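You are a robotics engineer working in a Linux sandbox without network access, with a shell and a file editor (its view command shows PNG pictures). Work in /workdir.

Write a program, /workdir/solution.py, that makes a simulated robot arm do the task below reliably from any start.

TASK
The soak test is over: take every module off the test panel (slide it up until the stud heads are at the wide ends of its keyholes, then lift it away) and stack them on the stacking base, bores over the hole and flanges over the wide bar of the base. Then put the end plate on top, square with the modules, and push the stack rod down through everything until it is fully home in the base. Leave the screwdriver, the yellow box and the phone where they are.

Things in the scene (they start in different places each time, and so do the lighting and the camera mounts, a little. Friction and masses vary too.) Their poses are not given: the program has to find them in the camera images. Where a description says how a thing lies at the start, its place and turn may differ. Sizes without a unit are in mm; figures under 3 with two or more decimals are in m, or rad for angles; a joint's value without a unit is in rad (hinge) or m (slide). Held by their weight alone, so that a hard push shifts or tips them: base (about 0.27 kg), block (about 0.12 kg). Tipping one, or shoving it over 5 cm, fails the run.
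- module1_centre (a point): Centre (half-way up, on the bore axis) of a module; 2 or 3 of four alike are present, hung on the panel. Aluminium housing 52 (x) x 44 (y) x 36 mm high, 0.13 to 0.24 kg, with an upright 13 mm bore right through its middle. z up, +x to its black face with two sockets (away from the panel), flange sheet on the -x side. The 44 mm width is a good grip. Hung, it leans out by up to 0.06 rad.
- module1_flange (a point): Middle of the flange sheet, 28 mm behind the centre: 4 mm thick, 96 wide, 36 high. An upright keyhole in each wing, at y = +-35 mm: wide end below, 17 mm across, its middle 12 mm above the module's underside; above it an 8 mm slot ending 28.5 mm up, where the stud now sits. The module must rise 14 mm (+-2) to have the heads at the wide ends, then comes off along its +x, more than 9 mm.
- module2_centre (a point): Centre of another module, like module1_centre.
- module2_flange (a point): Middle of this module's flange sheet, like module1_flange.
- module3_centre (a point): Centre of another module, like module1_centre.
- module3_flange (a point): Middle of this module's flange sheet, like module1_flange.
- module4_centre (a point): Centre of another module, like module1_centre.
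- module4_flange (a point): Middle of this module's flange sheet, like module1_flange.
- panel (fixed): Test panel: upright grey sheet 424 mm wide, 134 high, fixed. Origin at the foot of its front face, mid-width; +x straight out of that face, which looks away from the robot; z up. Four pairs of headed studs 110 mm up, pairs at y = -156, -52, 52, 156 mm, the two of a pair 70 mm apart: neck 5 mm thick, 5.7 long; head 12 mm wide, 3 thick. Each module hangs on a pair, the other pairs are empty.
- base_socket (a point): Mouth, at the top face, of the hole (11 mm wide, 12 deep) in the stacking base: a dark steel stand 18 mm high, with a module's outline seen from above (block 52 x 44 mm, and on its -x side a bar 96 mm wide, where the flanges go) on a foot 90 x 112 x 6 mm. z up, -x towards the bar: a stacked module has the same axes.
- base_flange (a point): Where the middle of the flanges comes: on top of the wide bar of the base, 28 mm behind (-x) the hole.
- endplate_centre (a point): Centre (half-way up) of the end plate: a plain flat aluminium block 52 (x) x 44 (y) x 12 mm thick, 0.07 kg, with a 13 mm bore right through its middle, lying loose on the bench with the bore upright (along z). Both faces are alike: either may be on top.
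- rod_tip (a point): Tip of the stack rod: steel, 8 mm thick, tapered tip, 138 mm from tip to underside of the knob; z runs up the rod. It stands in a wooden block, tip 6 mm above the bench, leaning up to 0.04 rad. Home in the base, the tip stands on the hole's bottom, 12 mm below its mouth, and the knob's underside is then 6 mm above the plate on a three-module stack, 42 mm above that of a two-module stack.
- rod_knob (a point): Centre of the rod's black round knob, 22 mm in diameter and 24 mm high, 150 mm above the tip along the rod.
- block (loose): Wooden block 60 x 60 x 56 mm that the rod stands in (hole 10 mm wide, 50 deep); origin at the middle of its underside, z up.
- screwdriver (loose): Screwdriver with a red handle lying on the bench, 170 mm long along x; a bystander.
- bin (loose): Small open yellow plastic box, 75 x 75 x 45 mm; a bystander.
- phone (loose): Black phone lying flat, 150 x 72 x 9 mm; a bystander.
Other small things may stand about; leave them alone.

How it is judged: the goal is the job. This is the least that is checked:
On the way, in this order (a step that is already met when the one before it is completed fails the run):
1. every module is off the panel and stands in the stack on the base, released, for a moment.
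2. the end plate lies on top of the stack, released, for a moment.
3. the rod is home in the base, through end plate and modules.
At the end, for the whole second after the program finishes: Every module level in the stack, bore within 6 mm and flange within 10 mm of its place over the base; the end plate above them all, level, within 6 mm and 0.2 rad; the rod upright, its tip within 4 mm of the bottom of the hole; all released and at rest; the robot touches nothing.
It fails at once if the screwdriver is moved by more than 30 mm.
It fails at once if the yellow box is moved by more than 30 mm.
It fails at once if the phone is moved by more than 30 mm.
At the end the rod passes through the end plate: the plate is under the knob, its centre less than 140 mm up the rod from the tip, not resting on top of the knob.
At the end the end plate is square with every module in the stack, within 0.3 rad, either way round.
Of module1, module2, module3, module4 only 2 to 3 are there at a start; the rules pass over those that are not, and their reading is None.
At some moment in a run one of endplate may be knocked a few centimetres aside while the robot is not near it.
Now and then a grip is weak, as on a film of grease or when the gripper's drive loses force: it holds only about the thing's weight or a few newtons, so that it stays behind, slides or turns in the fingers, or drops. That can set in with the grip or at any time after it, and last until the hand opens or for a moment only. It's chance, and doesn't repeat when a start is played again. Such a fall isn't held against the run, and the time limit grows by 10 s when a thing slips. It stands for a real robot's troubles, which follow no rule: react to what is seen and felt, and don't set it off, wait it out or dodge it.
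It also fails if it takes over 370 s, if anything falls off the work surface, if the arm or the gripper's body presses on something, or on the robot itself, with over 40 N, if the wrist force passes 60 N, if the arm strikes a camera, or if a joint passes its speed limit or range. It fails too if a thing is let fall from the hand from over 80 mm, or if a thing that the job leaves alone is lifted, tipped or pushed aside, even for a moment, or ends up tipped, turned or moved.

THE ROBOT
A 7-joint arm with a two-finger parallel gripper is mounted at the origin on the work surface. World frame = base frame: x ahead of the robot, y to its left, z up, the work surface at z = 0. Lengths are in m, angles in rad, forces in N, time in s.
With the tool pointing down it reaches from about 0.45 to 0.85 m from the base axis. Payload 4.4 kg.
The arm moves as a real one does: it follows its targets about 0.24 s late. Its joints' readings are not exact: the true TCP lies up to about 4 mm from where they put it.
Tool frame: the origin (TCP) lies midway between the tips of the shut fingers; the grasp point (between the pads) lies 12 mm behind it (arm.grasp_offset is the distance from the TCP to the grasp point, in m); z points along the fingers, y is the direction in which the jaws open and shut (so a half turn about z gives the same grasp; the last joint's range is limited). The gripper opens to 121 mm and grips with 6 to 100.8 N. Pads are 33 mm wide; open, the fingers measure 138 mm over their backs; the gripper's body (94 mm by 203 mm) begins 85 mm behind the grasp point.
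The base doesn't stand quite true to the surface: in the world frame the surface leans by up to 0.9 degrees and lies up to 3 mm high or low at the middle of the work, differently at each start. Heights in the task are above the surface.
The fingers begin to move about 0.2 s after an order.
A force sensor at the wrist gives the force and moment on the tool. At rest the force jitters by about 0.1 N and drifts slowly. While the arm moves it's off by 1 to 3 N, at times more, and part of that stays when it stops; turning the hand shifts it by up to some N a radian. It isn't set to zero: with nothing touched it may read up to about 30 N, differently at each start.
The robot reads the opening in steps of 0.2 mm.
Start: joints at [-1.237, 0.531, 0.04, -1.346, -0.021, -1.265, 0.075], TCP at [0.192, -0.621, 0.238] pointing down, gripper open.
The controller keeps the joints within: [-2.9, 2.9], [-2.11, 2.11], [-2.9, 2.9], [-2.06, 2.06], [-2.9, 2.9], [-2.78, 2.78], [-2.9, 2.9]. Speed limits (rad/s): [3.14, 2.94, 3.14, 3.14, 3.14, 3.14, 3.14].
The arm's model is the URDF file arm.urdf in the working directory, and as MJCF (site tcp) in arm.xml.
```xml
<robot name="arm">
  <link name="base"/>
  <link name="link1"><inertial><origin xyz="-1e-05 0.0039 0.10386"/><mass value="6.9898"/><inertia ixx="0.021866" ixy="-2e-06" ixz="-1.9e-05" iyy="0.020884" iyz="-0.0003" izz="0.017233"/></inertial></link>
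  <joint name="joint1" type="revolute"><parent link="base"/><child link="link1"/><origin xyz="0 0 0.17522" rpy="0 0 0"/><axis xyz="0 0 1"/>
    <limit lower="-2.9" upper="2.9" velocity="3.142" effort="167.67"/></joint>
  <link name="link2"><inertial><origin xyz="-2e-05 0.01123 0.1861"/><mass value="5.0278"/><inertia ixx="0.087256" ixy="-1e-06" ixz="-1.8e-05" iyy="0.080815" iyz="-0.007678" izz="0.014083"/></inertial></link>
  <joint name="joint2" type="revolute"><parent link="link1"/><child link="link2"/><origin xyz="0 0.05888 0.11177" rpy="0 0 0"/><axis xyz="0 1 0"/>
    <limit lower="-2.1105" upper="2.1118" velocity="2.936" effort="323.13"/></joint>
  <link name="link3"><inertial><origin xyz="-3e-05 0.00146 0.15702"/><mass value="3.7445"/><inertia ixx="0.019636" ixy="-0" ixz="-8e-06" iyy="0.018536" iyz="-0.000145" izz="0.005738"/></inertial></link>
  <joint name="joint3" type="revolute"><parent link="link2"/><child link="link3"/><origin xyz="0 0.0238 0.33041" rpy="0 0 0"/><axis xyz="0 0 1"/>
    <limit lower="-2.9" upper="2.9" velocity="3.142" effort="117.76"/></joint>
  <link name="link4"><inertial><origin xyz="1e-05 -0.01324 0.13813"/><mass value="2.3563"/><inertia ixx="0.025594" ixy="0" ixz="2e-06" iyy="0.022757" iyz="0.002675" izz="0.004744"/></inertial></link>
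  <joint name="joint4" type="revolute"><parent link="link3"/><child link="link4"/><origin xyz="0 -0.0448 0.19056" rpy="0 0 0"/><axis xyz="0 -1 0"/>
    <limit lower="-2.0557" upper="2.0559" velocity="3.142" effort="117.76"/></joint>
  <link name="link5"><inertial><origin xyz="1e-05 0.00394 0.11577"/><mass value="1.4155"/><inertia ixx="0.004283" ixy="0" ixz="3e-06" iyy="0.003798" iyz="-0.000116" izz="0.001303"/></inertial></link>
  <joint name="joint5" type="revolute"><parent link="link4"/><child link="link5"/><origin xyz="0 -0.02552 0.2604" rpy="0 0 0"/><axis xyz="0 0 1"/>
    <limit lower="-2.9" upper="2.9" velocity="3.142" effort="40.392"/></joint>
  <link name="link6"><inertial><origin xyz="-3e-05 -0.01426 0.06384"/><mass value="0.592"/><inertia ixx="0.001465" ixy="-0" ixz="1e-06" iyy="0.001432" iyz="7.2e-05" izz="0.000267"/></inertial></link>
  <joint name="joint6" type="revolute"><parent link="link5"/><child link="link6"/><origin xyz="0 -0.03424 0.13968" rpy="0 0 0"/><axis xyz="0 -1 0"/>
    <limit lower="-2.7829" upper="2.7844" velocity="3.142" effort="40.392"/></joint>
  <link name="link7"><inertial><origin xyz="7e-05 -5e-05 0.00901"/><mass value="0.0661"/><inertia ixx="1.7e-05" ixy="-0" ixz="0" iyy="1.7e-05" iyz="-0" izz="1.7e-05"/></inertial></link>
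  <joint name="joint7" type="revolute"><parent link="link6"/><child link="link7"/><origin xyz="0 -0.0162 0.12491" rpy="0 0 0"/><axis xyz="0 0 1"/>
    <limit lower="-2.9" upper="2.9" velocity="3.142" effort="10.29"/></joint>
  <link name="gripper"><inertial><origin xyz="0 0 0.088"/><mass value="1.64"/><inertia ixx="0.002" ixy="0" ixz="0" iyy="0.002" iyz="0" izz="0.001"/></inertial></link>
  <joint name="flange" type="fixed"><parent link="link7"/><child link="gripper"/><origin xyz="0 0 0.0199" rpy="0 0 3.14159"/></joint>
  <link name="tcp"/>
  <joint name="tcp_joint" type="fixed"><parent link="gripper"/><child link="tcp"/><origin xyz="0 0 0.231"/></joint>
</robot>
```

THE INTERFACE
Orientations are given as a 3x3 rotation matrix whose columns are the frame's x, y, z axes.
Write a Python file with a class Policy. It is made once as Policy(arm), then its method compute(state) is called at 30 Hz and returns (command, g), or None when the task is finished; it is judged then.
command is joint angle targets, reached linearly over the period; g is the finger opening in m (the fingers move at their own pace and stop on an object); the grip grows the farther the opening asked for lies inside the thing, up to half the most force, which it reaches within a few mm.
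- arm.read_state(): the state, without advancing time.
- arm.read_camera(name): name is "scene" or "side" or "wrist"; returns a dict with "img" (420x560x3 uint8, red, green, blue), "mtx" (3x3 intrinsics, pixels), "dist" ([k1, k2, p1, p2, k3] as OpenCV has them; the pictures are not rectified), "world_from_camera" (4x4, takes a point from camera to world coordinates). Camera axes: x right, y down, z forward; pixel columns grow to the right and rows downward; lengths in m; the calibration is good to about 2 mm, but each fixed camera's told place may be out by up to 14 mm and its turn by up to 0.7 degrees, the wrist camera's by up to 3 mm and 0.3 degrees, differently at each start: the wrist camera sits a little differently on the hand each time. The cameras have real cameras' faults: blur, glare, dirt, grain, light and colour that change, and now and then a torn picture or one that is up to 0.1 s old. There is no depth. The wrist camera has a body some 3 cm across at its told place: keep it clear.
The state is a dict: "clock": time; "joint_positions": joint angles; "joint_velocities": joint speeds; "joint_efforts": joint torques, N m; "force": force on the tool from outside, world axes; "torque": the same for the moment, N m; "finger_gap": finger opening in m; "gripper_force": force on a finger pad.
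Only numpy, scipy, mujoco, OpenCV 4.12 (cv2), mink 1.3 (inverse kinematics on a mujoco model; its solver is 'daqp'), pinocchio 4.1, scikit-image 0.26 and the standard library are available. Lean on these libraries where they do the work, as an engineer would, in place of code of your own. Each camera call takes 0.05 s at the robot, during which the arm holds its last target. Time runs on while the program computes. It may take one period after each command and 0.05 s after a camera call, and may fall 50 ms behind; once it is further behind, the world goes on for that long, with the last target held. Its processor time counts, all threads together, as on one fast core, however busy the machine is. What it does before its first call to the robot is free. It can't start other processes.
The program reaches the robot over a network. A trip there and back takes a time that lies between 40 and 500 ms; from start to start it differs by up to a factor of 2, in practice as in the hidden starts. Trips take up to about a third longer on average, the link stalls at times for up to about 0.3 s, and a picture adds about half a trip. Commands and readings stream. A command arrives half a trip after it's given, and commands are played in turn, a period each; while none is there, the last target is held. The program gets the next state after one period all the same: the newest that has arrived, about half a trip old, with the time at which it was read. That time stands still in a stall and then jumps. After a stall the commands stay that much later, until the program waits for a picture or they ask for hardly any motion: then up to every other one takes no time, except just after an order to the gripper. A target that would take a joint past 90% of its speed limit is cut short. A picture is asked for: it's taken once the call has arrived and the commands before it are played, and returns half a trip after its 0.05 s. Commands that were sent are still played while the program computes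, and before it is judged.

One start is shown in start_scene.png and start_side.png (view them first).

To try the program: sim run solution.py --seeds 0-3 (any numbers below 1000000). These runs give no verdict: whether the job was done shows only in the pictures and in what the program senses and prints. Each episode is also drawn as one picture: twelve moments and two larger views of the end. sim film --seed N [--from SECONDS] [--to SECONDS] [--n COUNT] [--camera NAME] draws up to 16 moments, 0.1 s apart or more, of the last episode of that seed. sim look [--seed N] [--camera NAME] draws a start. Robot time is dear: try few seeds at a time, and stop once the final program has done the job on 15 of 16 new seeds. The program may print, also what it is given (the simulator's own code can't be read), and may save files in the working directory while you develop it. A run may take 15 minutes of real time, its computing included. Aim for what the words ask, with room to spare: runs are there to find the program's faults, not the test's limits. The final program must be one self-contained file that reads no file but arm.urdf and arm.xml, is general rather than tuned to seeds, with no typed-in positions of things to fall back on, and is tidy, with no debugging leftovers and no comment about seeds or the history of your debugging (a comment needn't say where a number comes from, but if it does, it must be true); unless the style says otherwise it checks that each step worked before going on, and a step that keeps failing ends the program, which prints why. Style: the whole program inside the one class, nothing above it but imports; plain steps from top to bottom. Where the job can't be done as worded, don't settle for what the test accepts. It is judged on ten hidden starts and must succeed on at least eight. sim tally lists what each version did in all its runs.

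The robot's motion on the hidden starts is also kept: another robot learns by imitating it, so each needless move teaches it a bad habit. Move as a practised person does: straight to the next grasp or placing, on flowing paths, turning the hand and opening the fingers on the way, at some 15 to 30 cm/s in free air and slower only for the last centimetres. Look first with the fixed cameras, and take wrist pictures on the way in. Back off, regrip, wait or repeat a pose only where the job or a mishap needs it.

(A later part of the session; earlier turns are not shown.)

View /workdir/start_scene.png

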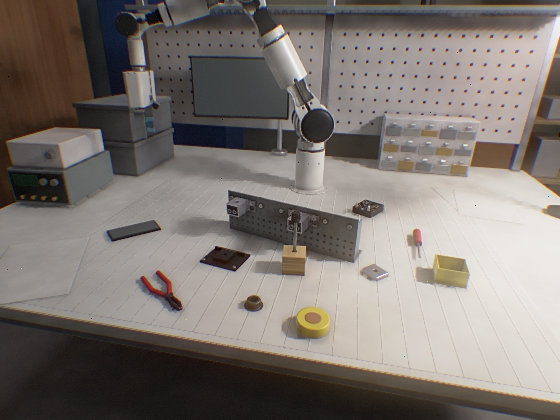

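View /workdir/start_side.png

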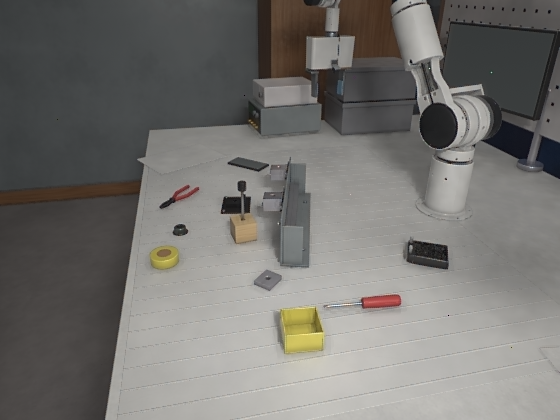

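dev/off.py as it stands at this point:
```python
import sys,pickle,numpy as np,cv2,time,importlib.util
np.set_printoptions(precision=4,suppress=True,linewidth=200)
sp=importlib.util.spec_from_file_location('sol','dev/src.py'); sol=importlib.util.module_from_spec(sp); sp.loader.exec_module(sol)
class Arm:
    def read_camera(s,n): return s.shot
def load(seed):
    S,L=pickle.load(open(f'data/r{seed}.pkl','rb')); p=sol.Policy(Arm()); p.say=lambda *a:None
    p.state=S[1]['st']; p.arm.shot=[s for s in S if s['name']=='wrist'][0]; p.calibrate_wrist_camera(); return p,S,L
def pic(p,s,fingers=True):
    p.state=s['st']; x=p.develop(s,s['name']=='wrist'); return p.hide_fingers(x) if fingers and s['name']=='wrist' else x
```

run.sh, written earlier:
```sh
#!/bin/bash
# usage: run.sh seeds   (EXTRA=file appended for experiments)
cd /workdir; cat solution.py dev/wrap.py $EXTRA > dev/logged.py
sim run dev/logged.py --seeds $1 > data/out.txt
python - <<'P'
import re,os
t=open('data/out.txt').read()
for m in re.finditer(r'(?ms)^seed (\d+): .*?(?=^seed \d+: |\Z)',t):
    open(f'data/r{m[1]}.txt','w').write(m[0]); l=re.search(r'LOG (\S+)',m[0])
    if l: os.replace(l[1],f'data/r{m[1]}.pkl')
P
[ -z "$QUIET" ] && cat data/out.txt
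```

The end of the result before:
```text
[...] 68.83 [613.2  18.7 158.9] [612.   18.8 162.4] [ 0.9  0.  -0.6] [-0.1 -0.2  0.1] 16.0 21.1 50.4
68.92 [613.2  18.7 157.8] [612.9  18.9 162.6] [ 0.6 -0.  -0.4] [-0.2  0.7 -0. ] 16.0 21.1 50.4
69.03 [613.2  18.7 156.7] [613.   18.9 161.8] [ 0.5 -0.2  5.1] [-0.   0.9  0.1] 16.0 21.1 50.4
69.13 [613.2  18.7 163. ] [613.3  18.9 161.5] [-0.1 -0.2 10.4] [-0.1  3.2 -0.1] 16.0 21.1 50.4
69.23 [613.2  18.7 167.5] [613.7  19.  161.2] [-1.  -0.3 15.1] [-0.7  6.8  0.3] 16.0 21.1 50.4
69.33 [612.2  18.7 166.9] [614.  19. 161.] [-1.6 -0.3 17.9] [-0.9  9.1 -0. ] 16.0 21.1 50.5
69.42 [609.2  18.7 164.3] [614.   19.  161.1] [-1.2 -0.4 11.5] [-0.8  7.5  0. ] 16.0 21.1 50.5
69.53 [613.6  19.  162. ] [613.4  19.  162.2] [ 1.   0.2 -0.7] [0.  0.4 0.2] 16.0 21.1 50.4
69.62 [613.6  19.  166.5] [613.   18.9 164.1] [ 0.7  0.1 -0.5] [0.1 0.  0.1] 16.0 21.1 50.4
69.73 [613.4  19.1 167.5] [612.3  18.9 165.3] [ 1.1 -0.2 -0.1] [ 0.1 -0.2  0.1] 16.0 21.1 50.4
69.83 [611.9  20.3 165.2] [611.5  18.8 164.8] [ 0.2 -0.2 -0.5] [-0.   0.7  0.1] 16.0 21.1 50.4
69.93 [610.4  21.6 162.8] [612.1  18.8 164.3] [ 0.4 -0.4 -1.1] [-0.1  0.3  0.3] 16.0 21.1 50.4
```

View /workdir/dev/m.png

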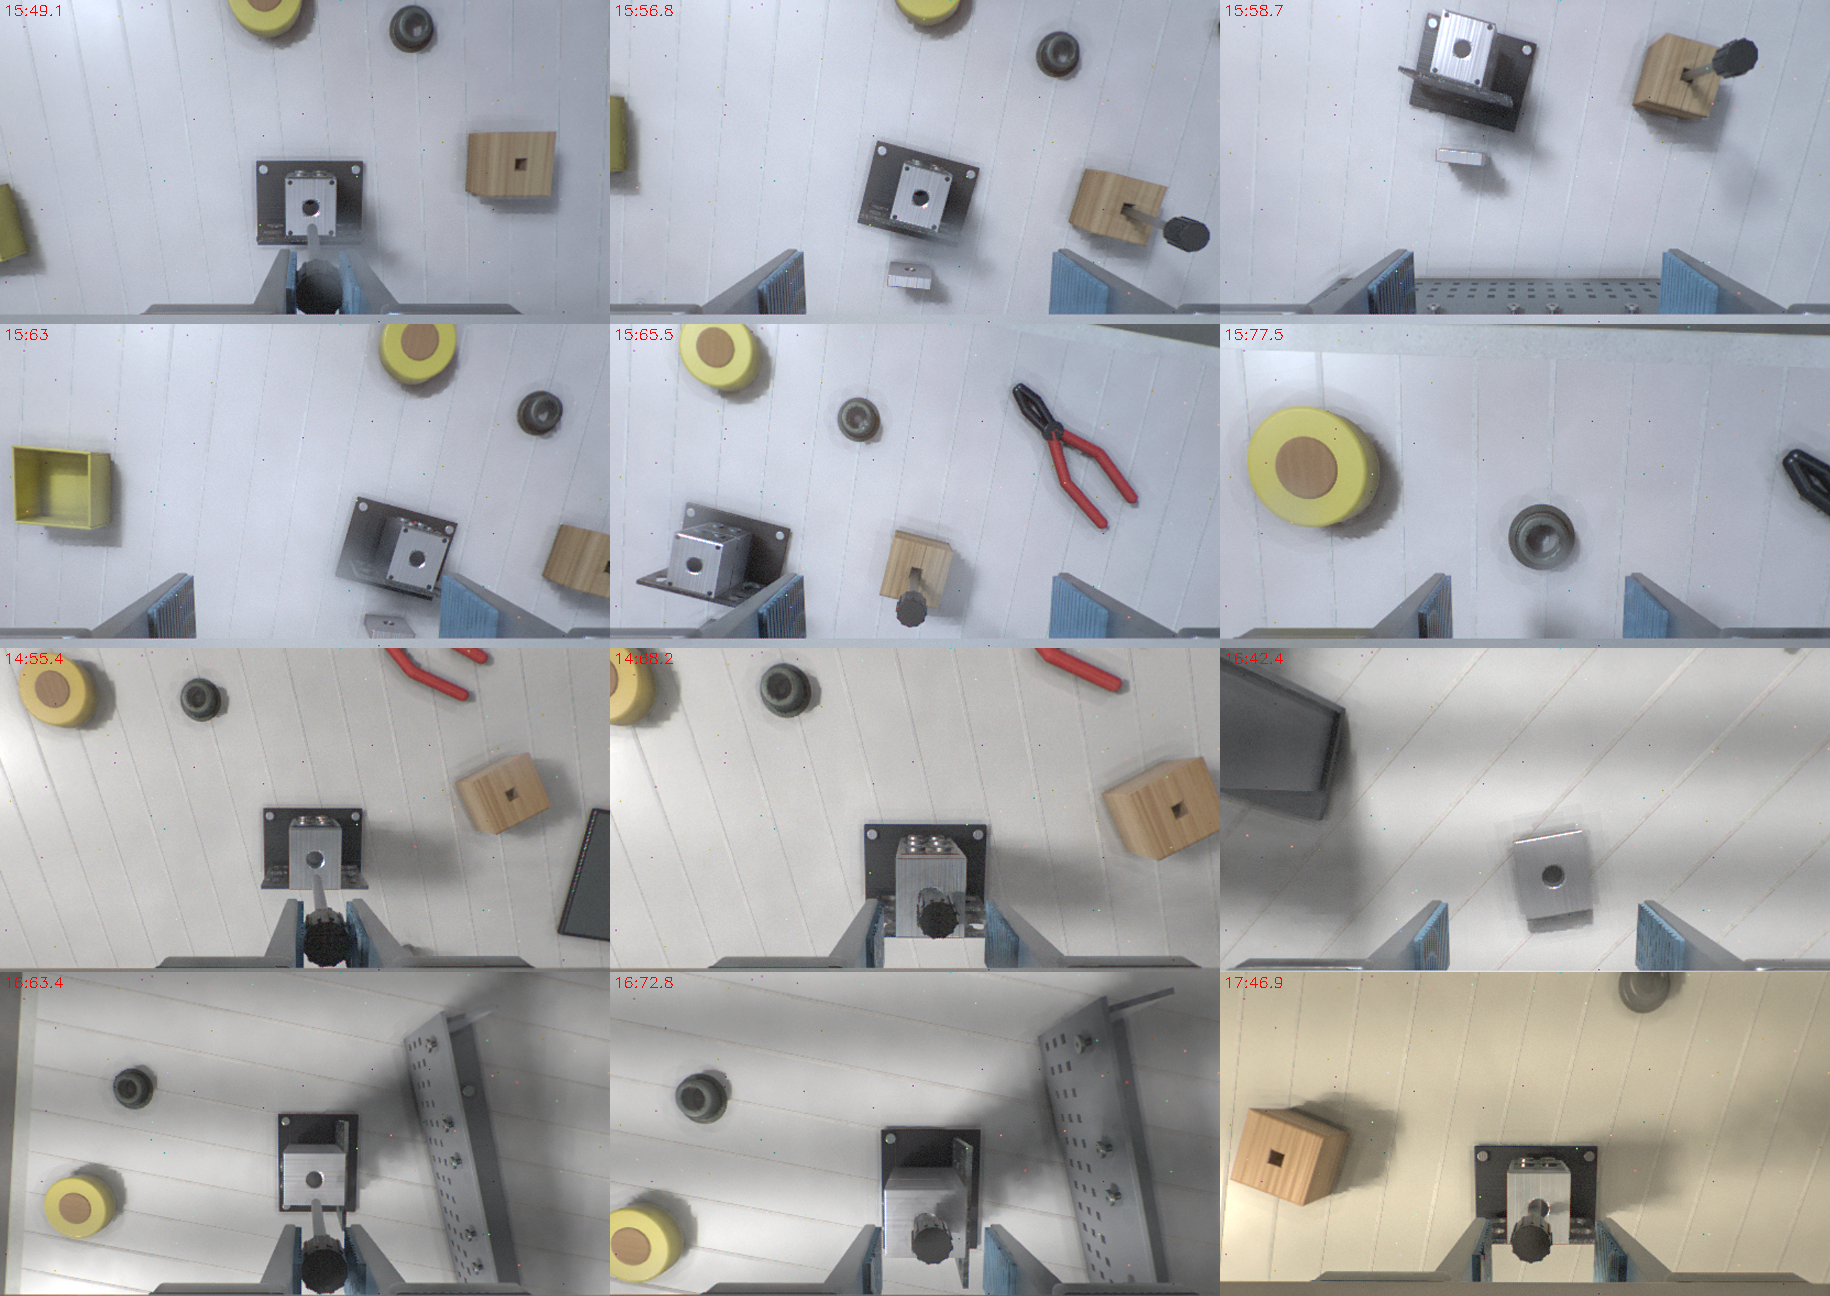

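```bash
cd /workdir; cat > dev/t7.py <<'E'
from off import *
ims=[]
for sd in range(10,18):
    p,S,L=load(sd)
    p.marks['hole']=p.pack(p.ring((0,0,0),5.5,1,8)); p.marks['foot']=p.pack(p.rectangle(-51,39,56,-12,1,3)); p.marks['bolts']=p.pack(p.ring((31,48,-10),4.4,-1)+p.ring((31,-48,-10),4.4,-1))
    p.marks['blk']=p.pack(p.rectangle(-26,26,22,0,0,2))
    b=[f for s in S[4:6] for f in s['fits'] if f[0]=='base']
    b=[f for s in S[4:] for f in s['fits'] if f[0]=='base'][1][1]
    for s in S[2:4]:
        x=pic(p,s); r,q=p.locate('base',x,b,.012,.03,.002,depth=0.0005); u=p.project(x,r[:3])
        if q>.5 and 60<u[0]<500 and 45<u[1]<200:
            inv=np.linalg.inv(p.matrix(r)); o=[]
            for n in ('hole','foot','bolts','blk'):
                a,qq=p.fit(n,x,r,(.003,.003,0,0,0,0),(2,2,1.5,1.5)); o.append(((inv@[*a[:3],1])[:2]*1000).round(2))
            print(sd,'cam',((inv@x['camera'])[:3,3]*1000).round(),'hole,foot,bolts,blk',*o)
    for s in S:
        if any(f[0]=='screws' for f in s['fits']) and s['st']['finger_gap']<.025:
            x=pic(p,s); u=p.project(x,(x['hand']@[0,0,-.139,1])[:3]); k=8
            im=cv2.undistort(s['img'],s['mtx'],s['dist'])[...,::-1]; c=np.rint(u).astype(int)
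            im=im[c[1]-25:c[1]+25,c[0]-15:c[0]+15].astype(float); im=np.clip((im-np.percentile(im,3))/(np.percentile(im,97)-np.percentile(im,3))*255,0,255).astype('uint8')
            im=cv2.resize(im,None,fx=k,fy=k,interpolation=cv2.INTER_CUBIC)
            for z,r in ((-.139,.002),(-.133,.004)):
              for a in np.arange(0,6.28,.3):
                v=p.project(x,(x['hand']@[r*np.cos(a),r*np.sin(a),z,1])[:3]); cv2.circle(im,tuple(int(t) for t in (v-c+(15,25)+.5)*k),1,(0,0,255),-1)
            cv2.putText(im,str(sd),(3,15),0,0.5,(0,255,0),1); ims.append(im); last=s
while len(ims)%8: ims.append(ims[0]*0)
cv2.imwrite('dev/m.png',np.vstack([np.hstack(ims[i:i+8]) for i in range(0,len(ims),8)]))
E
python dev/t7.py
```

View /workdir/dev/m.png

```text
11 cam [-112.  -61.  506.] hole,foot,bolts,blk [-1.23  1.05] [ 0.23 -0.16] [-0.08  0.36] [-2.18  0.06]
11 cam [-51. -37. 332.] hole,foot,bolts,blk [-1.33  0.73] [ 0.18 -0.02] [-0.33  0.41] [-0.8   0.22]
14 cam [-148.  126.  499.] hole,foot,bolts,blk [-0.74  0.2 ] [ 0.38 -0.42] [ 0.12 -0.34] [-2.08 -0.38]
16 cam [-62. 103. 495.] hole,foot,bolts,blk [-0.62  0.11] [ 0.02 -0.03] [-0.06  0.  ] [-1.6   0.24]
```

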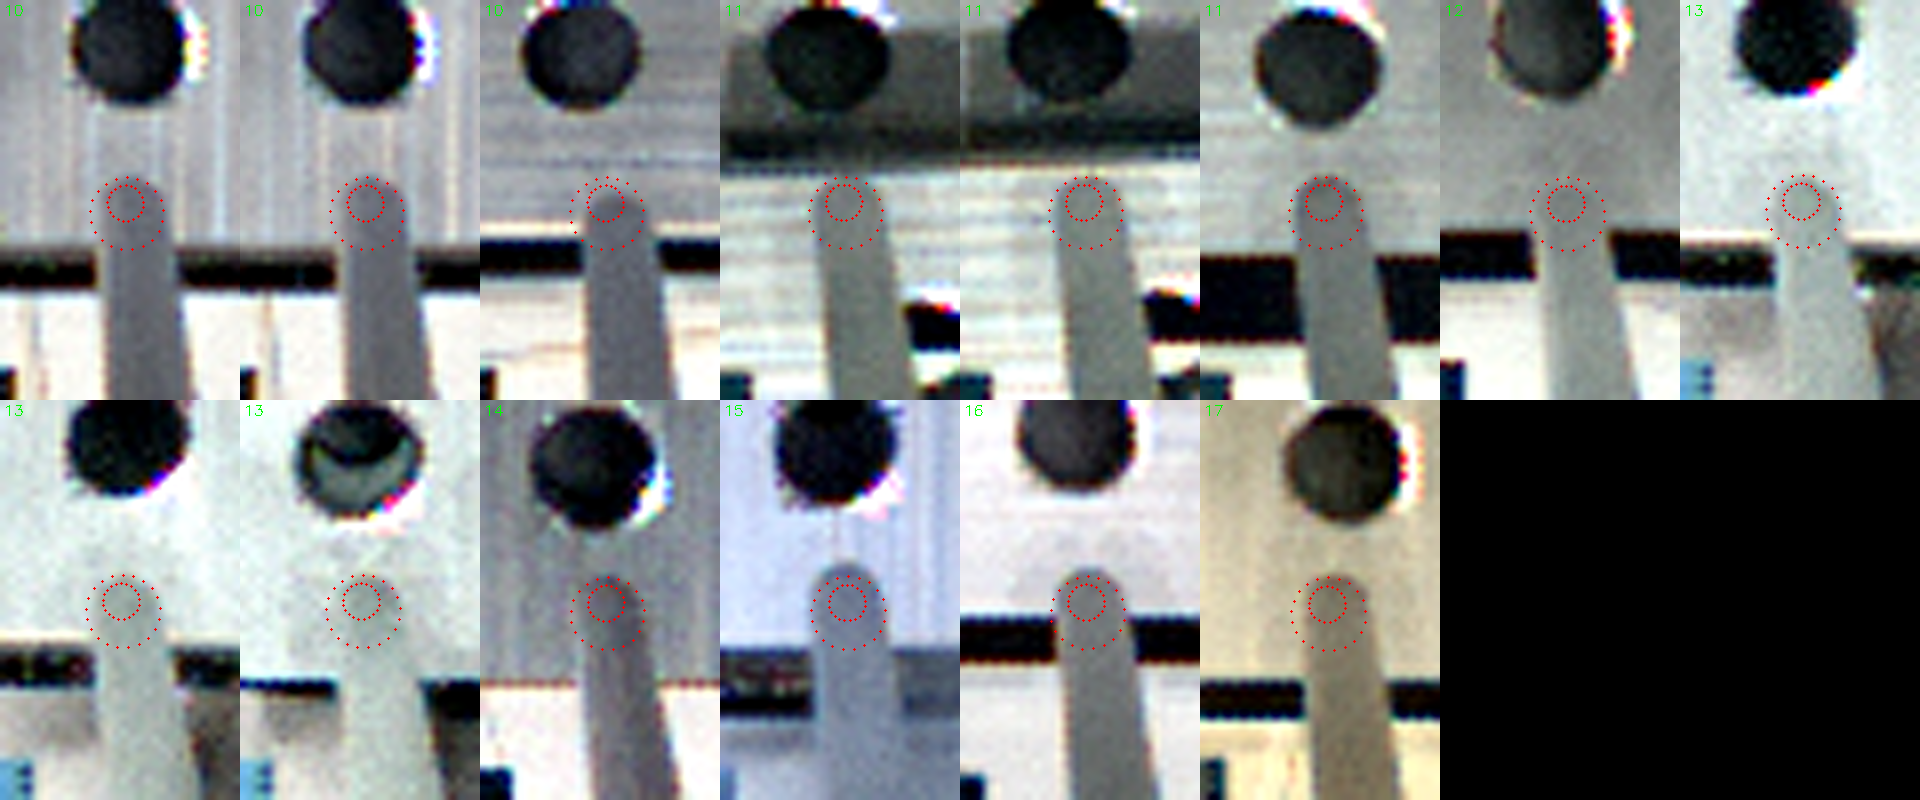

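```bash
cd /workdir && cat -n dev/src.py | sed -n 1,420p
```

```bash
cd /workdir && cat -n dev/src.py | sed -n 421,900p
```

```bash
cd /workdir && cat dev/wrap.py dev/run.sh dev/off.py dev/lg.py dev/pick.py dev/show.py; ls data dev
```

```text
     1	import cv2
     2	import mink
     3	import mujoco
     4	import numpy as np
     5	from scipy.spatial.transform import Rotation
     6	
     7	
     8	class Policy:
     9	    """Stacks the modules and the end plate on the base and pushes the rod home through them.
    10	
    11	    The job is a generator that yields one command per period. A pose is (x, y, z, yaw, pitch, roll).
    12	    The hand's pose is that of the TCP with z pointing up the fingers: pitch 0 is straight down,
    13	    and the wrist camera is on its +x side.
    14	    """
    15	
    16	    RATE = 30                               # commands per second
    17	    FAST, BRISK, NEAR = 0.27, 0.16, 0.08    # m/s: in free air, leaving a thing, closing in on one
    18	    TURN = 1.3                              # rad/s
    19	    LEAN = 0.053                            # of a module on its studs
    20	    SLOTS = (-0.156, -0.052, 0.052, 0.156)
    21	    HALF_HEIGHT = {'module': 0.018, 'plate': 0.006}
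    22	    TRIES = 6
    23	
    24	    def __init__(self, arm):
    25	        self.arm = arm
    26	        self.model = mujoco.MjModel.from_xml_path('arm.xml')
    27	        self.measured = mink.Configuration(self.model)
    28	        self.commanded = mink.Configuration(self.model)
    29	        self.tcp_task = mink.FrameTask('tcp', 'site', 1.0, 1.0)
    30	        self.elbow_task = mink.PostureTask(self.model, [0, 0, 0.05, 0, 0, 0, 0])
    31	        self.elbow_task.set_target(np.zeros(7))
    32	        self.limits = [mink.ConfigurationLimit(self.model)]
    33	        self.flip = np.diag([1.0, -1.0, -1.0, 1.0])
    34	        self.marks = self.build_marks()
    35	
    36	        self.state, self.forces = None, []
    37	        self.goal, self.gap = None, None        # the last command, as hand pose and opening
    38	        self.way_out = []                       # legs with which the next travel has to begin
    39	        self.mount, self.mount_error = None, np.zeros(3)
    40	        self.panel = self.base = self.block = self.plate = None
    41	        self.knob = None                        # known once the wrist camera has seen it in the block
    42	        self.bench_points = []
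    43	        self.hanging, self.stacked, self.emptied_slot = [], 0, None
    44	        self.load = self.width = self.in_hand = None
    45	        self.last_seen = None                   # where to look first for a thing that goes missing
    46	        self.blocked_grasps = []
    47	        self.latest = None                      # the last wrist picture
    48	        self.steps = self.job()
    49	
    50	    def compute(self, state):
    51	        self.state = state
    52	        self.forces = self.forces[-3:] + [state['force']]
    53	        try:
    54	            return next(self.steps, None)
    55	        except RuntimeError as reason:
    56	            print('Stopped:', reason)
    57	            return None
    58	
    59	    # ------------------------------------------------------------------ the job
    60	
    61	    def job(self):
    62	        self.commanded.update(self.state['joint_positions'])
    63	        self.goal, self.gap = self.hand(), self.state['finger_gap']
    64	        scene = self.look_round()
    65	        self.calibrate_wrist_camera()
    66	        yield from self.survey_panel(scene)
    67	        while self.hanging:
    68	            yield from self.stack('module', self.hanging[0])
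    69	            self.stacked += 1
    70	        yield from self.stack('plate', self.plate)
    71	        for _ in range(self.TRIES):
    72	            if not (yield from self.fetch_rod()):
    73	                continue
    74	            bore = self.find_bore()
    75	            if bore is None:
    76	                yield from self.replace_plate()
    77	            elif (yield from self.push_rod_home(bore)):
    78	                return
    79	        raise RuntimeError('the rod does not get home')
    80	
    81	    def look_round(self):
    82	        """Finds the panel, the base and the block roughly, anywhere within the arm's reach."""
    83	        for _ in range(self.TRIES):
    84	            scene = self.picture('scene')
    85	            panel, a = self.search('panel', scene, (0.55, 0, 0), 0.25, np.arange(-1, 1.01, 0.05), 0.008)[0]
    86	            self.panel = self.fit('panel', scene, panel, (0.02, 0.02, 0.001, 0.1, 0, 0), (5, 3, 2, 2))[0]
    87	            self.base, b = self.search('base', scene, (0.63, 0, 0.018), (0.22, 0.42),
    88	                                       np.arange(-0.9, 0.91, 0.15), 0.005)[0]
    89	            self.block, c = self.search('block side', scene, (0.63, 0, 0), (0.22, 0.42), [0], 0.006)[0]
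    90	            self.say('scene', self.panel, a, self.base, b, self.block, c)
    91	            if a > 0.5 and b > 0.4 and c > 0.25:
    92	                return scene
    93	        raise RuntimeError('the scene camera does not show the panel, the base and the block')
    94	
    95	    def calibrate_wrist_camera(self):
    96	        """Corrects the camera's told place on the hand by where it sees the open fingers."""
    97	        half = 1000 * self.state['finger_gap'] / 2
    98	        self.marks['fingers'] = self.pack([
    99	            mark for side in (1, -1) for mark in
   100	            self.edge((-13, side * half, 1.5), (13, side * half, 1.5), (0, -side, 0), 1, 3)
   101	            + self.edge((16.5, side * (half + 3), 1.5), (16.5, side * (half + 7), 1.5), (1, 0, 0), 1, 1)])
   102	        for _ in range(self.TRIES):
   103	            shot = self.arm.read_camera('wrist')
   104	            self.mount = np.linalg.inv(self.matrix(self.hand())) @ shot['world_from_camera']
   105	            view = self.from_hand(self.develop(shot, True))
   106	            rough = self.search('fingers', view, (0, 0, 0), 0.007, [0], 0.001)[0][0]
   107	            fingers, quality = self.fit('fingers', view, rough, (0.002, 0.002, 0.004, 0.003, 0, 0), (4, 3, 2, 2))
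   108	            self.say('fingers', fingers, quality)
   109	            if quality > 0.6:
   110	                self.mount_error = fingers[:3]
   111	                return
   112	        raise RuntimeError('the wrist camera does not show the fingers')
   113	
   114	    def survey_panel(self, scene):
   115	        """Looks down on the panel on the way in: which studs carry a module, and what lies round it."""
   116	        yield from self.move((self.offset(self.panel, 0.005, 0, 0.31), self.FAST), gap=0.072)
   117	        yield from self.settle(0.012)
   118	        slots = [self.offset(self.panel, 0.031, y, 0.101) + (0, 0, 0, 0, self.LEAN, 0) for y in self.SLOTS]
   119	        for attempt in range(self.TRIES):
   120	            picture = self.hide_fingers(self.picture('wrist'))
   121	            fits = [self.locate('module', picture, slot, (0.06, 0.04), 0.1, 0.002, 2) for slot in slots]
   122	            self.say('slots', np.array([quality for _, quality in fits]))
   123	            seen = [(slot, pose) for slot, (pose, quality) in zip(slots, fits) if quality > 0.46]
   124	            doubtful = any(0.4 < quality < 0.5 for _, quality in fits)
   125	            if len(seen) in (2, 3) and (attempt > 1 or not doubtful):
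   126	                break
   127	        else:
   128	            raise RuntimeError('the wrist camera does not show two or three modules on the panel')
   129	
   130	        # The modules show by how much the scene camera is out.
   131	        shift = np.mean([pose - slot for slot, pose in seen], 0)
   132	        self.panel += shift
   133	        for place in (self.base[:2], self.block[:2], scene['camera'][:2, 3]):
   134	            place += shift[:2]
   135	        base, quality = self.locate('base', picture, self.base, 0.04, 0.2, 0.003)
   136	        self.say('shift', shift, 'base', base - self.base, quality)
   137	        if quality > 0.5:
   138	            self.base[[0, 1, 3]] = base[[0, 1, 3]]
   139	        self.base[2] += shift[2]
   140	        self.hanging = sorted((pose for _, pose in seen), key=lambda pose: self.apart(pose, self.base))
   141	
   142	        self.plate = self.find_on_bench('plate', picture)
   143	        if self.plate is None:
   144	            found = self.search('plate', scene, (0.63, 0, 0.006), (0.22, 0.42), np.arange(0, 3.1, 0.26), 0.003, 50)
   145	            scores = [score - self.unevenness(scene, pose) for pose, score in found]
   146	            self.say('scene plate', found[np.argmax(scores)][0], max(scores))
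   147	            if max(scores) > 0.33:
   148	                self.plate = found[np.argmax(scores)][0]
   149	
   150	    # ------------------------------------------------------------------ modules and end plate
   151	
   152	    def stack(self, name, pose):
   153	        """Brings a module or the plate from the given pose (None: unknown) onto the stack."""
   154	        for _ in range(self.TRIES):
   155	            if pose is None:
   156	                pose = yield from self.look_for(name)
   157	            hangs = bool(self.hanging) and pose is self.hanging[0]
   158	            left = len(self.hanging)
   159	            held = yield from (self.unhook() if hangs else self.pick_up(name, pose))
   160	            if held and (yield from self.set_down(name)):
   161	                return
   162	            pose = self.hanging[0] if hangs and len(self.hanging) == left else None
   163	        raise RuntimeError(f'the {name} does not get onto the stack')
   164	
   165	    def unhook(self):
   166	        """Grips the first hanging module, slides it up and draws it off the stud heads."""
   167	        yield from self.travel(self.offset(self.hanging[0], -0.006, 0, 0.04), gap=0.072)
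   168	        module = yield from self.sight(lambda view: self.locate('module', view, self.hanging[0], 0.014, 0.05, 0.0015))
   169	        if module is None:
   170	            self.last_seen = self.emptied_slot = self.hanging.pop(0)
   171	            return False
   172	        self.say('module', module, module - self.hanging[0])
   173	        self.hanging[0] = module
   174	        self.bench_points.append(module[:3] - (0, 0, 0.101))
   175	        grasp = self.offset(module, -0.002, 0, -0.004)
   176	        raised = grasp + (0, 0, 0.014, 0, 0, 0)
   177	        out = np.array([np.cos(grasp[3]), np.sin(grasp[3]), 0, 0, 0, 0])
   178	        yield from self.move((self.offset(grasp, 0, 0, 0.005), self.NEAR), (grasp, 0.03), gap=0.056)
   179	        if (yield from self.grip('module', module, [0.044])):
   180	            if not (yield from self.move((raised - (0, 0, 0.002, 0, 0, 0), 0.04), (raised, 0.012), stop=self.weak)):
   181	                if not (yield from self.creep(raised + 0.008 * out, 0.014, 0.005, 10, self.weak)):
   182	                    self.emptied_slot = self.hanging.pop(0)
   183	                    self.way_out = [(raised + 0.015 * out, 0.04), (raised + 0.03 * out, 0.1)]
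   184	                    return True
   185	                self.say('JAM or weak', self.state['gripper_force'])
   186	                yield from self.move((raised, 0.02))
   187	        self.say('SLIP at studs')
   188	        yield from self.release(0.072)
   189	        return False
   190	
   191	    def plan_grasp(self, name, thing):
   192	        """Chooses the side, tilt and place of the grip that keep the hand clear with the least turning."""
   193	        options, half = [], self.HALF_HEIGHT[name]
   194	        for quarter in range(-8, 9, 1 if name == 'plate' else 4):
   195	            yaw = thing[3] + quarter * np.pi / 2
   196	            if abs(yaw - np.arctan2(thing[1], thing[0])) > 2.75:
   197	                continue
   198	            for tilt in (0, 0.25, -0.25, 0.5, -0.5) + (0.7,) * (name == 'module'):
   199	                tips = 0.014 if name == 'module' else 0.0035 + 0.015 * abs(np.sin(tilt))
   200	                for along in (0, 0.012, -0.012) if name == 'plate' else (0, 0.008):
   201	                    grasp = self.offset(np.array([*thing[:3], yaw, 0, 0]), along, 0, tips - half)
   202	                    grasp[4] = tilt
   203	                    effort = abs(yaw - self.goal[3]) + 4 * abs(tilt) + 70 * abs(along)
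   204	                    effort += 8 * sum(np.linalg.norm(grasp[3:] - other[3:]) < 0.3 for other in self.blocked_grasps)
   205	                    options.append((effort, grasp, 0.052 if quarter % 2 else 0.044))
   206	        best = (np.inf,)
   207	        for effort, grasp, width in sorted(options, key=lambda option: option[0]):
   208	            if effort < best[0]:
   209	                path = [grasp, self.offset(grasp, 0, 0, 0.025)]
   210	                room, core = (self.clearance(path, width + 0.018, thick).min() for thick in (0.047, 0.032))
   211	                cost = effort + 150 * max(0.006 - room, 0) + 1000 * max(0.008 - core, 0)
   212	                best = min(best, (cost, grasp, width, room, core), key=lambda option: option[0])
   213	        self.say('grasp', best)
   214	        return best[1:3]
   215	
   216	    def pick_up(self, name, thing):
   217	        """Grips a module or the plate that lies loose, looking at it on the way in."""
   218	        self.last_seen = thing
   219	        on_bench = thing[2] < self.seat(name)[2] - 0.009
   220	        if on_bench:
   221	            thing[2] = self.bench(thing) + self.HALF_HEIGHT[name] if name == 'plate' else thing[2]
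   222	        grasp, width = self.plan_grasp(name, thing)
   223	        hover = self.offset(np.array([*thing[:3], grasp[3], 0, 0]), -0.025, 0, 0.075)
   224	        while self.clearance([hover], width + 0.04)[0] < 0.015:
   225	            hover[2] += 0.01
   226	        yield from self.travel(hover, gap=width + 0.04)
   227	        if name == 'plate' and on_bench:
   228	            thing = yield from self.sight(lambda view: self.find_plate(view, thing, 0.09), 0.38)
   229	        else:
   230	            thing = yield from self.sight(lambda view: self.locate(name, view, thing, 0.012, 0.2, 0.002, depth=0.002))
   231	        if thing is None:
   232	            return False
   233	        self.say('loose', thing, thing - self.last_seen)
   234	        self.last_seen = thing
   235	        grasp, width = self.plan_grasp(name, thing)
   236	        descent = [(self.offset(grasp, 0, 0, 0.006), 0.06), (grasp, 0.025)]
   237	        if (yield from self.travel(self.offset(grasp, 0, 0, 0.035), descent, width + 0.018, self.pressed(10))):
   238	            self.say('BLOCKED')
   239	            self.blocked_grasps.append(grasp)
   240	            self.way_out = [(self.offset(self.goal, 0, 0, 0.04), self.NEAR)]
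   241	            return False
   242	        if not (yield from self.grip(name, thing, [0.044, 0.052] if name == 'plate' else [0.044])):
   243	            self.blocked_grasps += [] if self.weak() and not self.lost() else [grasp]
   244	            yield from self.release(width + 0.02)
   245	            return False
   246	        if self.width != width:
   247	            self.in_hand = self.pose(self.matrix(self.in_hand) @ self.matrix((0, 0, 0, np.pi / 2, 0, 0)))
   248	        self.way_out = [(self.offset(grasp, 0, 0, 0.055 if on_bench else 0.015), 0.14)]
   249	        return True
   250	
   251	    def seat(self, name):
   252	        """Where the next module, or the plate, belongs."""
   253	        return self.base + (0, 0, 0.036 * self.stacked + self.HALF_HEIGHT[name], 0, 0, 0)
   254	
   255	    def set_down(self, name):
   256	        """Carries the load over the stack, lines it up by a picture, lowers it until felt and lets go."""
   257	        turns = [np.array([0, 0, 0, turn, 0, 0]) for turn in ((0, np.pi) if name == 'plate' else (0,))]
   258	        turn = min(turns, key=lambda turn: self.turning(self.hand_for(self.seat(name) + turn)))
   259	        if not (yield from self.carry(self.hand_for(self.seat(name) + turn, 0.03), name == 'plate')):
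   260	            return False
   261	        steady = self.line_up()
   262	        seat = self.seat(name) + turn
   263	        self.last_seen = seat
   264	        if steady:
   265	            legs = (self.hand_for(seat, 0.012), self.NEAR), (self.hand_for(seat, 0.002), 0.035)
   266	        else:
   267	            legs = (self.hand_for(seat, 0.016), self.NEAR),
   268	        touched = yield from self.move(*legs, stop=self.pressed(8))
   269	        if not touched:
   270	            speed, lead = (0.006, 0.003) if steady else (0.01, 0.005)
   271	            touched = yield from self.creep(self.hand_for(seat, -0.007), speed, lead, 3.5, self.lost)
   272	        early = (self.hand() - self.hand_for(seat))[2]
   273	        self.say('touch', touched, early)
   274	        if touched and steady and name == 'module' and abs(early) < 0.004:
   275	            self.base[2] += early / (1 + self.stacked)
   276	        yield from self.release(self.width + 0.022)
   277	        seat = self.seat(name) + turn
   278	        for _ in range(2):
   279	            placed, quality = self.locate(name, self.picture('wrist'), seat, 0.01, 0, 0.001, depth=0.001)
   280	            self.say('placed', placed - seat, quality)
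   281	            if name == 'plate':
   282	                good = quality > 0.33 and self.apart(placed, seat) < 0.004
   283	            else:
   284	                good = quality > 0.5 and self.apart(placed, seat) < 0.0022
   285	            if good and abs(placed - seat)[2] < 0.004 and abs(placed - seat)[3] < 0.1:
   286	                return True
   287	        return False
   288	
   289	    def line_up(self):
   290	        """Measures the base and the load's place in the hand. False if the load has slid in the fingers."""
   291	        for _ in range(self.TRIES):
   292	            picture = self.picture('wrist')
   293	            load = picture['hand'] @ self.matrix(self.in_hand)
   294	            view = self.hide(self.hide_fingers(picture), load, (-0.03, -0.024, -0.018), (0.03, 0.024, 0.018))
   295	            base, quality = self.locate('base', view, self.base, 0.04, 0.25, 0.002)
   296	            self.say('base', base - self.base, quality)
   297	            if self.stacked or quality > 0.42:
   298	                break
   299	        else:
   300	            raise RuntimeError('the wrist camera does not show the base')
   301	        if not self.stacked:
   302	            self.base = base
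   303	        elif quality > 0.5 and self.apart(base, self.base) > 0.004:
   304	            self.base[[0, 1, 3]] = base[[0, 1, 3]]
   305	
   306	        view = self.from_hand(picture)
   307	        held, quality = self.fit(self.load, view, self.in_hand, (0.001, 0.0003, 0.0007, 0, 0, 0))
   308	        self.say('held', held - self.in_hand, quality)
   309	        if quality > (0.55 if self.load == 'module' else 0.3) and np.linalg.norm((held - self.in_hand)[:3]) < 0.002:
   310	            self.in_hand = held
   311	            return True
   312	        slides = (0, 0.005, 0.01, 0.015) if self.load == 'module' else (0,)
   313	        held, quality = max((self.locate(self.load, view, self.in_hand - (0, 0, slide, 0, 0, 0), (0.012, 0.001), 0,
   314	                                         0.001) for slide in slides), key=lambda fit: fit[1])
   315	        self.say('SLID', held - self.in_hand, quality)
   316	        if quality > 0.45:
   317	            self.in_hand[[0, 2]] = held[[0, 2]]
   318	        return False
   319	
   320	    # ------------------------------------------------------------------ the rod
   321	
   322	    def fetch_rod(self):
   323	        """Takes the rod out of the block, or off the bench if it fell, and brings it over the stack."""
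   324	        yaw, knob = self.goal[3], None
   325	        if self.knob is None or self.apart(self.last_seen, self.block) < 0.04 or self.goal[2] < 0.16:
   326	            yield from self.travel(self.offset(np.array([*self.block[:2], 0.2, yaw, 0, 0]), -0.04, 0, 0), gap=0.06)
   327	            knob = yield from self.find_knob_in_block()
   328	        if knob is None:
   329	            knob = yield from self.look_for('rod')
   330	            grasp, tip, yaw = self.plan_lying_rod(knob)
   331	            descent = [(self.offset(grasp, 0, 0, 0.006), 0.06), (grasp, 0.025)]
   332	            if (yield from self.travel(self.offset(grasp, 0, 0, 0.04), descent, 0.042, self.pressed(10))):
   333	                self.way_out = [(self.offset(self.goal, 0, 0, 0.04), self.NEAR)]
   334	                return False
   335	            way_out = [(grasp + (0, 0, 0.06, 0, 0, 0), 0.1), (grasp + (0, 0, 0.19, 0, 0, 0), self.FAST)]
   336	        else:
   337	            # The rod leans about the middle of the block's hole; the hand takes the same lean.
   338	            axis = Rotation.from_euler('z', -yaw).apply(knob[:3] - self.block[:3] - (0, 0, 0.031))
   339	            knob = np.array([*knob[:3], yaw, axis[0] / axis[2], -axis[1] / axis[2]])
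   340	            grasp, tip = self.offset(knob, 0, 0, -0.011), self.offset(knob, 0, 0, -0.15)
   341	            yield from self.move((self.offset(grasp, 0, 0, 0.035), self.BRISK),
   342	                                 (self.offset(grasp, 0, 0, 0.005), self.NEAR), (grasp, 0.03), gap=0.038)
   343	            way_out = [(self.offset(grasp, 0, 0, 0.03), 0.1), (self.offset(grasp, 0, 0, 0.085), self.BRISK)]
   344	        if not (yield from self.grip('rod', tip, [0.021])):
   345	            yield from self.release(0.05)
   346	            return False
   347	        self.way_out = way_out
   348	        above = self.offset(np.array([*self.seat('plate')[:3], yaw, 0, 0]), -0.012, 0, 0.03)
   349	        return (yield from self.carry(self.hand_for(above), True))
   350	
   351	    def find_knob_in_block(self):
   352	        self.block[2] = self.bench(self.block)
   353	        block = yield from self.sight(
   354	            lambda view: self.locate('block', view, self.block, 0.045, np.pi / 4, 0.002, 2, 0.0005), 0.3)
   355	        if block is None:
   356	            raise RuntimeError('the wrist camera does not show the block')
   357	        knob, quality = self.locate('knob', self.latest, block + (0, 0, 0.156, 0, 0, 0), 0.012, 0, 0.001, depth=0)
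   358	        self.say('block', block - self.block, 'knob', knob - block, quality)
   359	        self.block, self.knob = block, knob
   360	        return knob if quality > 0.45 else None
   361	
   362	    def plan_lying_rod(self, knob):
   363	        """A slanting grip on the knob, so that the hand can stand the rod up by slanting the other way."""
   364	        slope = 0.055
   365	        tip = self.offset(np.array([*knob[:4], slope - np.pi / 2, 0]), 0, 0, -0.15)
   366	        self.width, options = 0.021, []
   367	        for slant in (0.75, 0.55, 0.95, 0.35):
   368	            grasp = self.offset(knob, 0.0155 * np.cos(slant), 0, 0.0155 * np.sin(slant) - 0.008)
   369	            grasp[3:5] = self.unwind(grasp), -slant
   370	            if self.reachable([self.offset(grasp, 0, 0, 0.1), grasp]):
   371	                options.append((min(self.clearance([grasp], 0.042, 0.04)[0], 0.01), slant, grasp))
   372	        if not options:
   373	            raise RuntimeError('the rod lies where the hand cannot take it')
   374	        _, slant, grasp = max(options, key=lambda option: option[0])
   375	        for turn in sorted(np.arange(-5.4, 5.5, 0.3), key=abs):
   376	            knob = np.array([*self.base[:2], self.base[2] + 0.14, grasp[3] + turn, np.pi / 2 - slope - slant, 0])
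   377	            path = [grasp + (0, 0, 0.19, 0, 0, 0), knob + (0, 0, 0.17, 0, 0, 0), knob]
   378	            if abs(self.unwind(knob) - knob[3]) < 1 and self.clearance([knob], 0.05)[0] > 0.003 and self.reachable(path):
   379	                self.say('lying', grasp, knob)
   380	                return grasp, tip, knob[3]
   381	        raise RuntimeError('the hand cannot stand the rod up over the stack')
   382	
   383	    def find_bore(self):
   384	        """The mouth of the plate's bore, or None if the plate no longer lies square on the stack."""
   385	        seat = self.seat('plate')
   386	        for _ in range(2):
   387	            picture = self.picture('wrist')
   388	            held = self.offset(self.in_hand, 0, 0, 0.15)
   389	            if abs(self.in_hand[4]) < 0.2:
   390	                self.say('knob in hand', self.locate('knob', self.from_hand(picture), held, 0.005, 0, 0.001))
   391	            rod = picture['hand'] @ self.matrix(self.in_hand)
   392	            self.latest = self.hide(self.hide_fingers(picture), rod, (-0.005, -0.005, -0.002), (0.005, 0.005, 0.14))
   393	            plate, quality = self.locate('plate', self.latest, seat, 0.012, 0.1, 0.001, depth=0.001)
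   394	            self.say('bore', plate - seat, quality)
   395	            if self.bare_module(self.latest) is not None:
   396	                return None
   397	            if quality > 0.38 and self.apart(plate, seat) < 0.0045 and abs(plate - seat)[3] < 0.12:
   398	                return plate[:3] + (0, 0, 0.006)
   399	        return None
   400	
   401	    def replace_plate(self):
   402	        """Stands the rod back in the block and puts the plate back where it was knocked from."""
   403	        self.say('RETURN ROD')
   404	        plate = self.find_anywhere('plate', self.latest)
   405	        mouth = self.block[:3] + (0, 0, 0.056)
   406	        self.way_out = [(self.goal + (0, 0, 0.005, 0, 0, 0), self.NEAR)]
   407	        if (yield from self.carry(self.hand_for(self.upright(mouth), 0.02), False)):
   408	            if not (yield from self.enter_hole(mouth)):
   409	                raise RuntimeError('the rod does not go back into the block')
   410	            yield from self.move((self.hand_for(self.upright(mouth), -0.046), self.NEAR), stop=self.pressed(10))
   411	            yield from self.settle(0.004)
   412	            yield from self.release(0.05)
   413	            self.last_seen = self.block
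   414	        rod, self.last_seen = self.last_seen, self.base
   415	        yield from self.stack('plate', plate)
   416	        self.last_seen = rod
   417	
   418	    def upright(self, place):
   419	        """The held rod's pose with its tip at a place, upright, without turning the hand."""
   420	        return np.array([*place[:3], self.goal[3], 0, 0])
```

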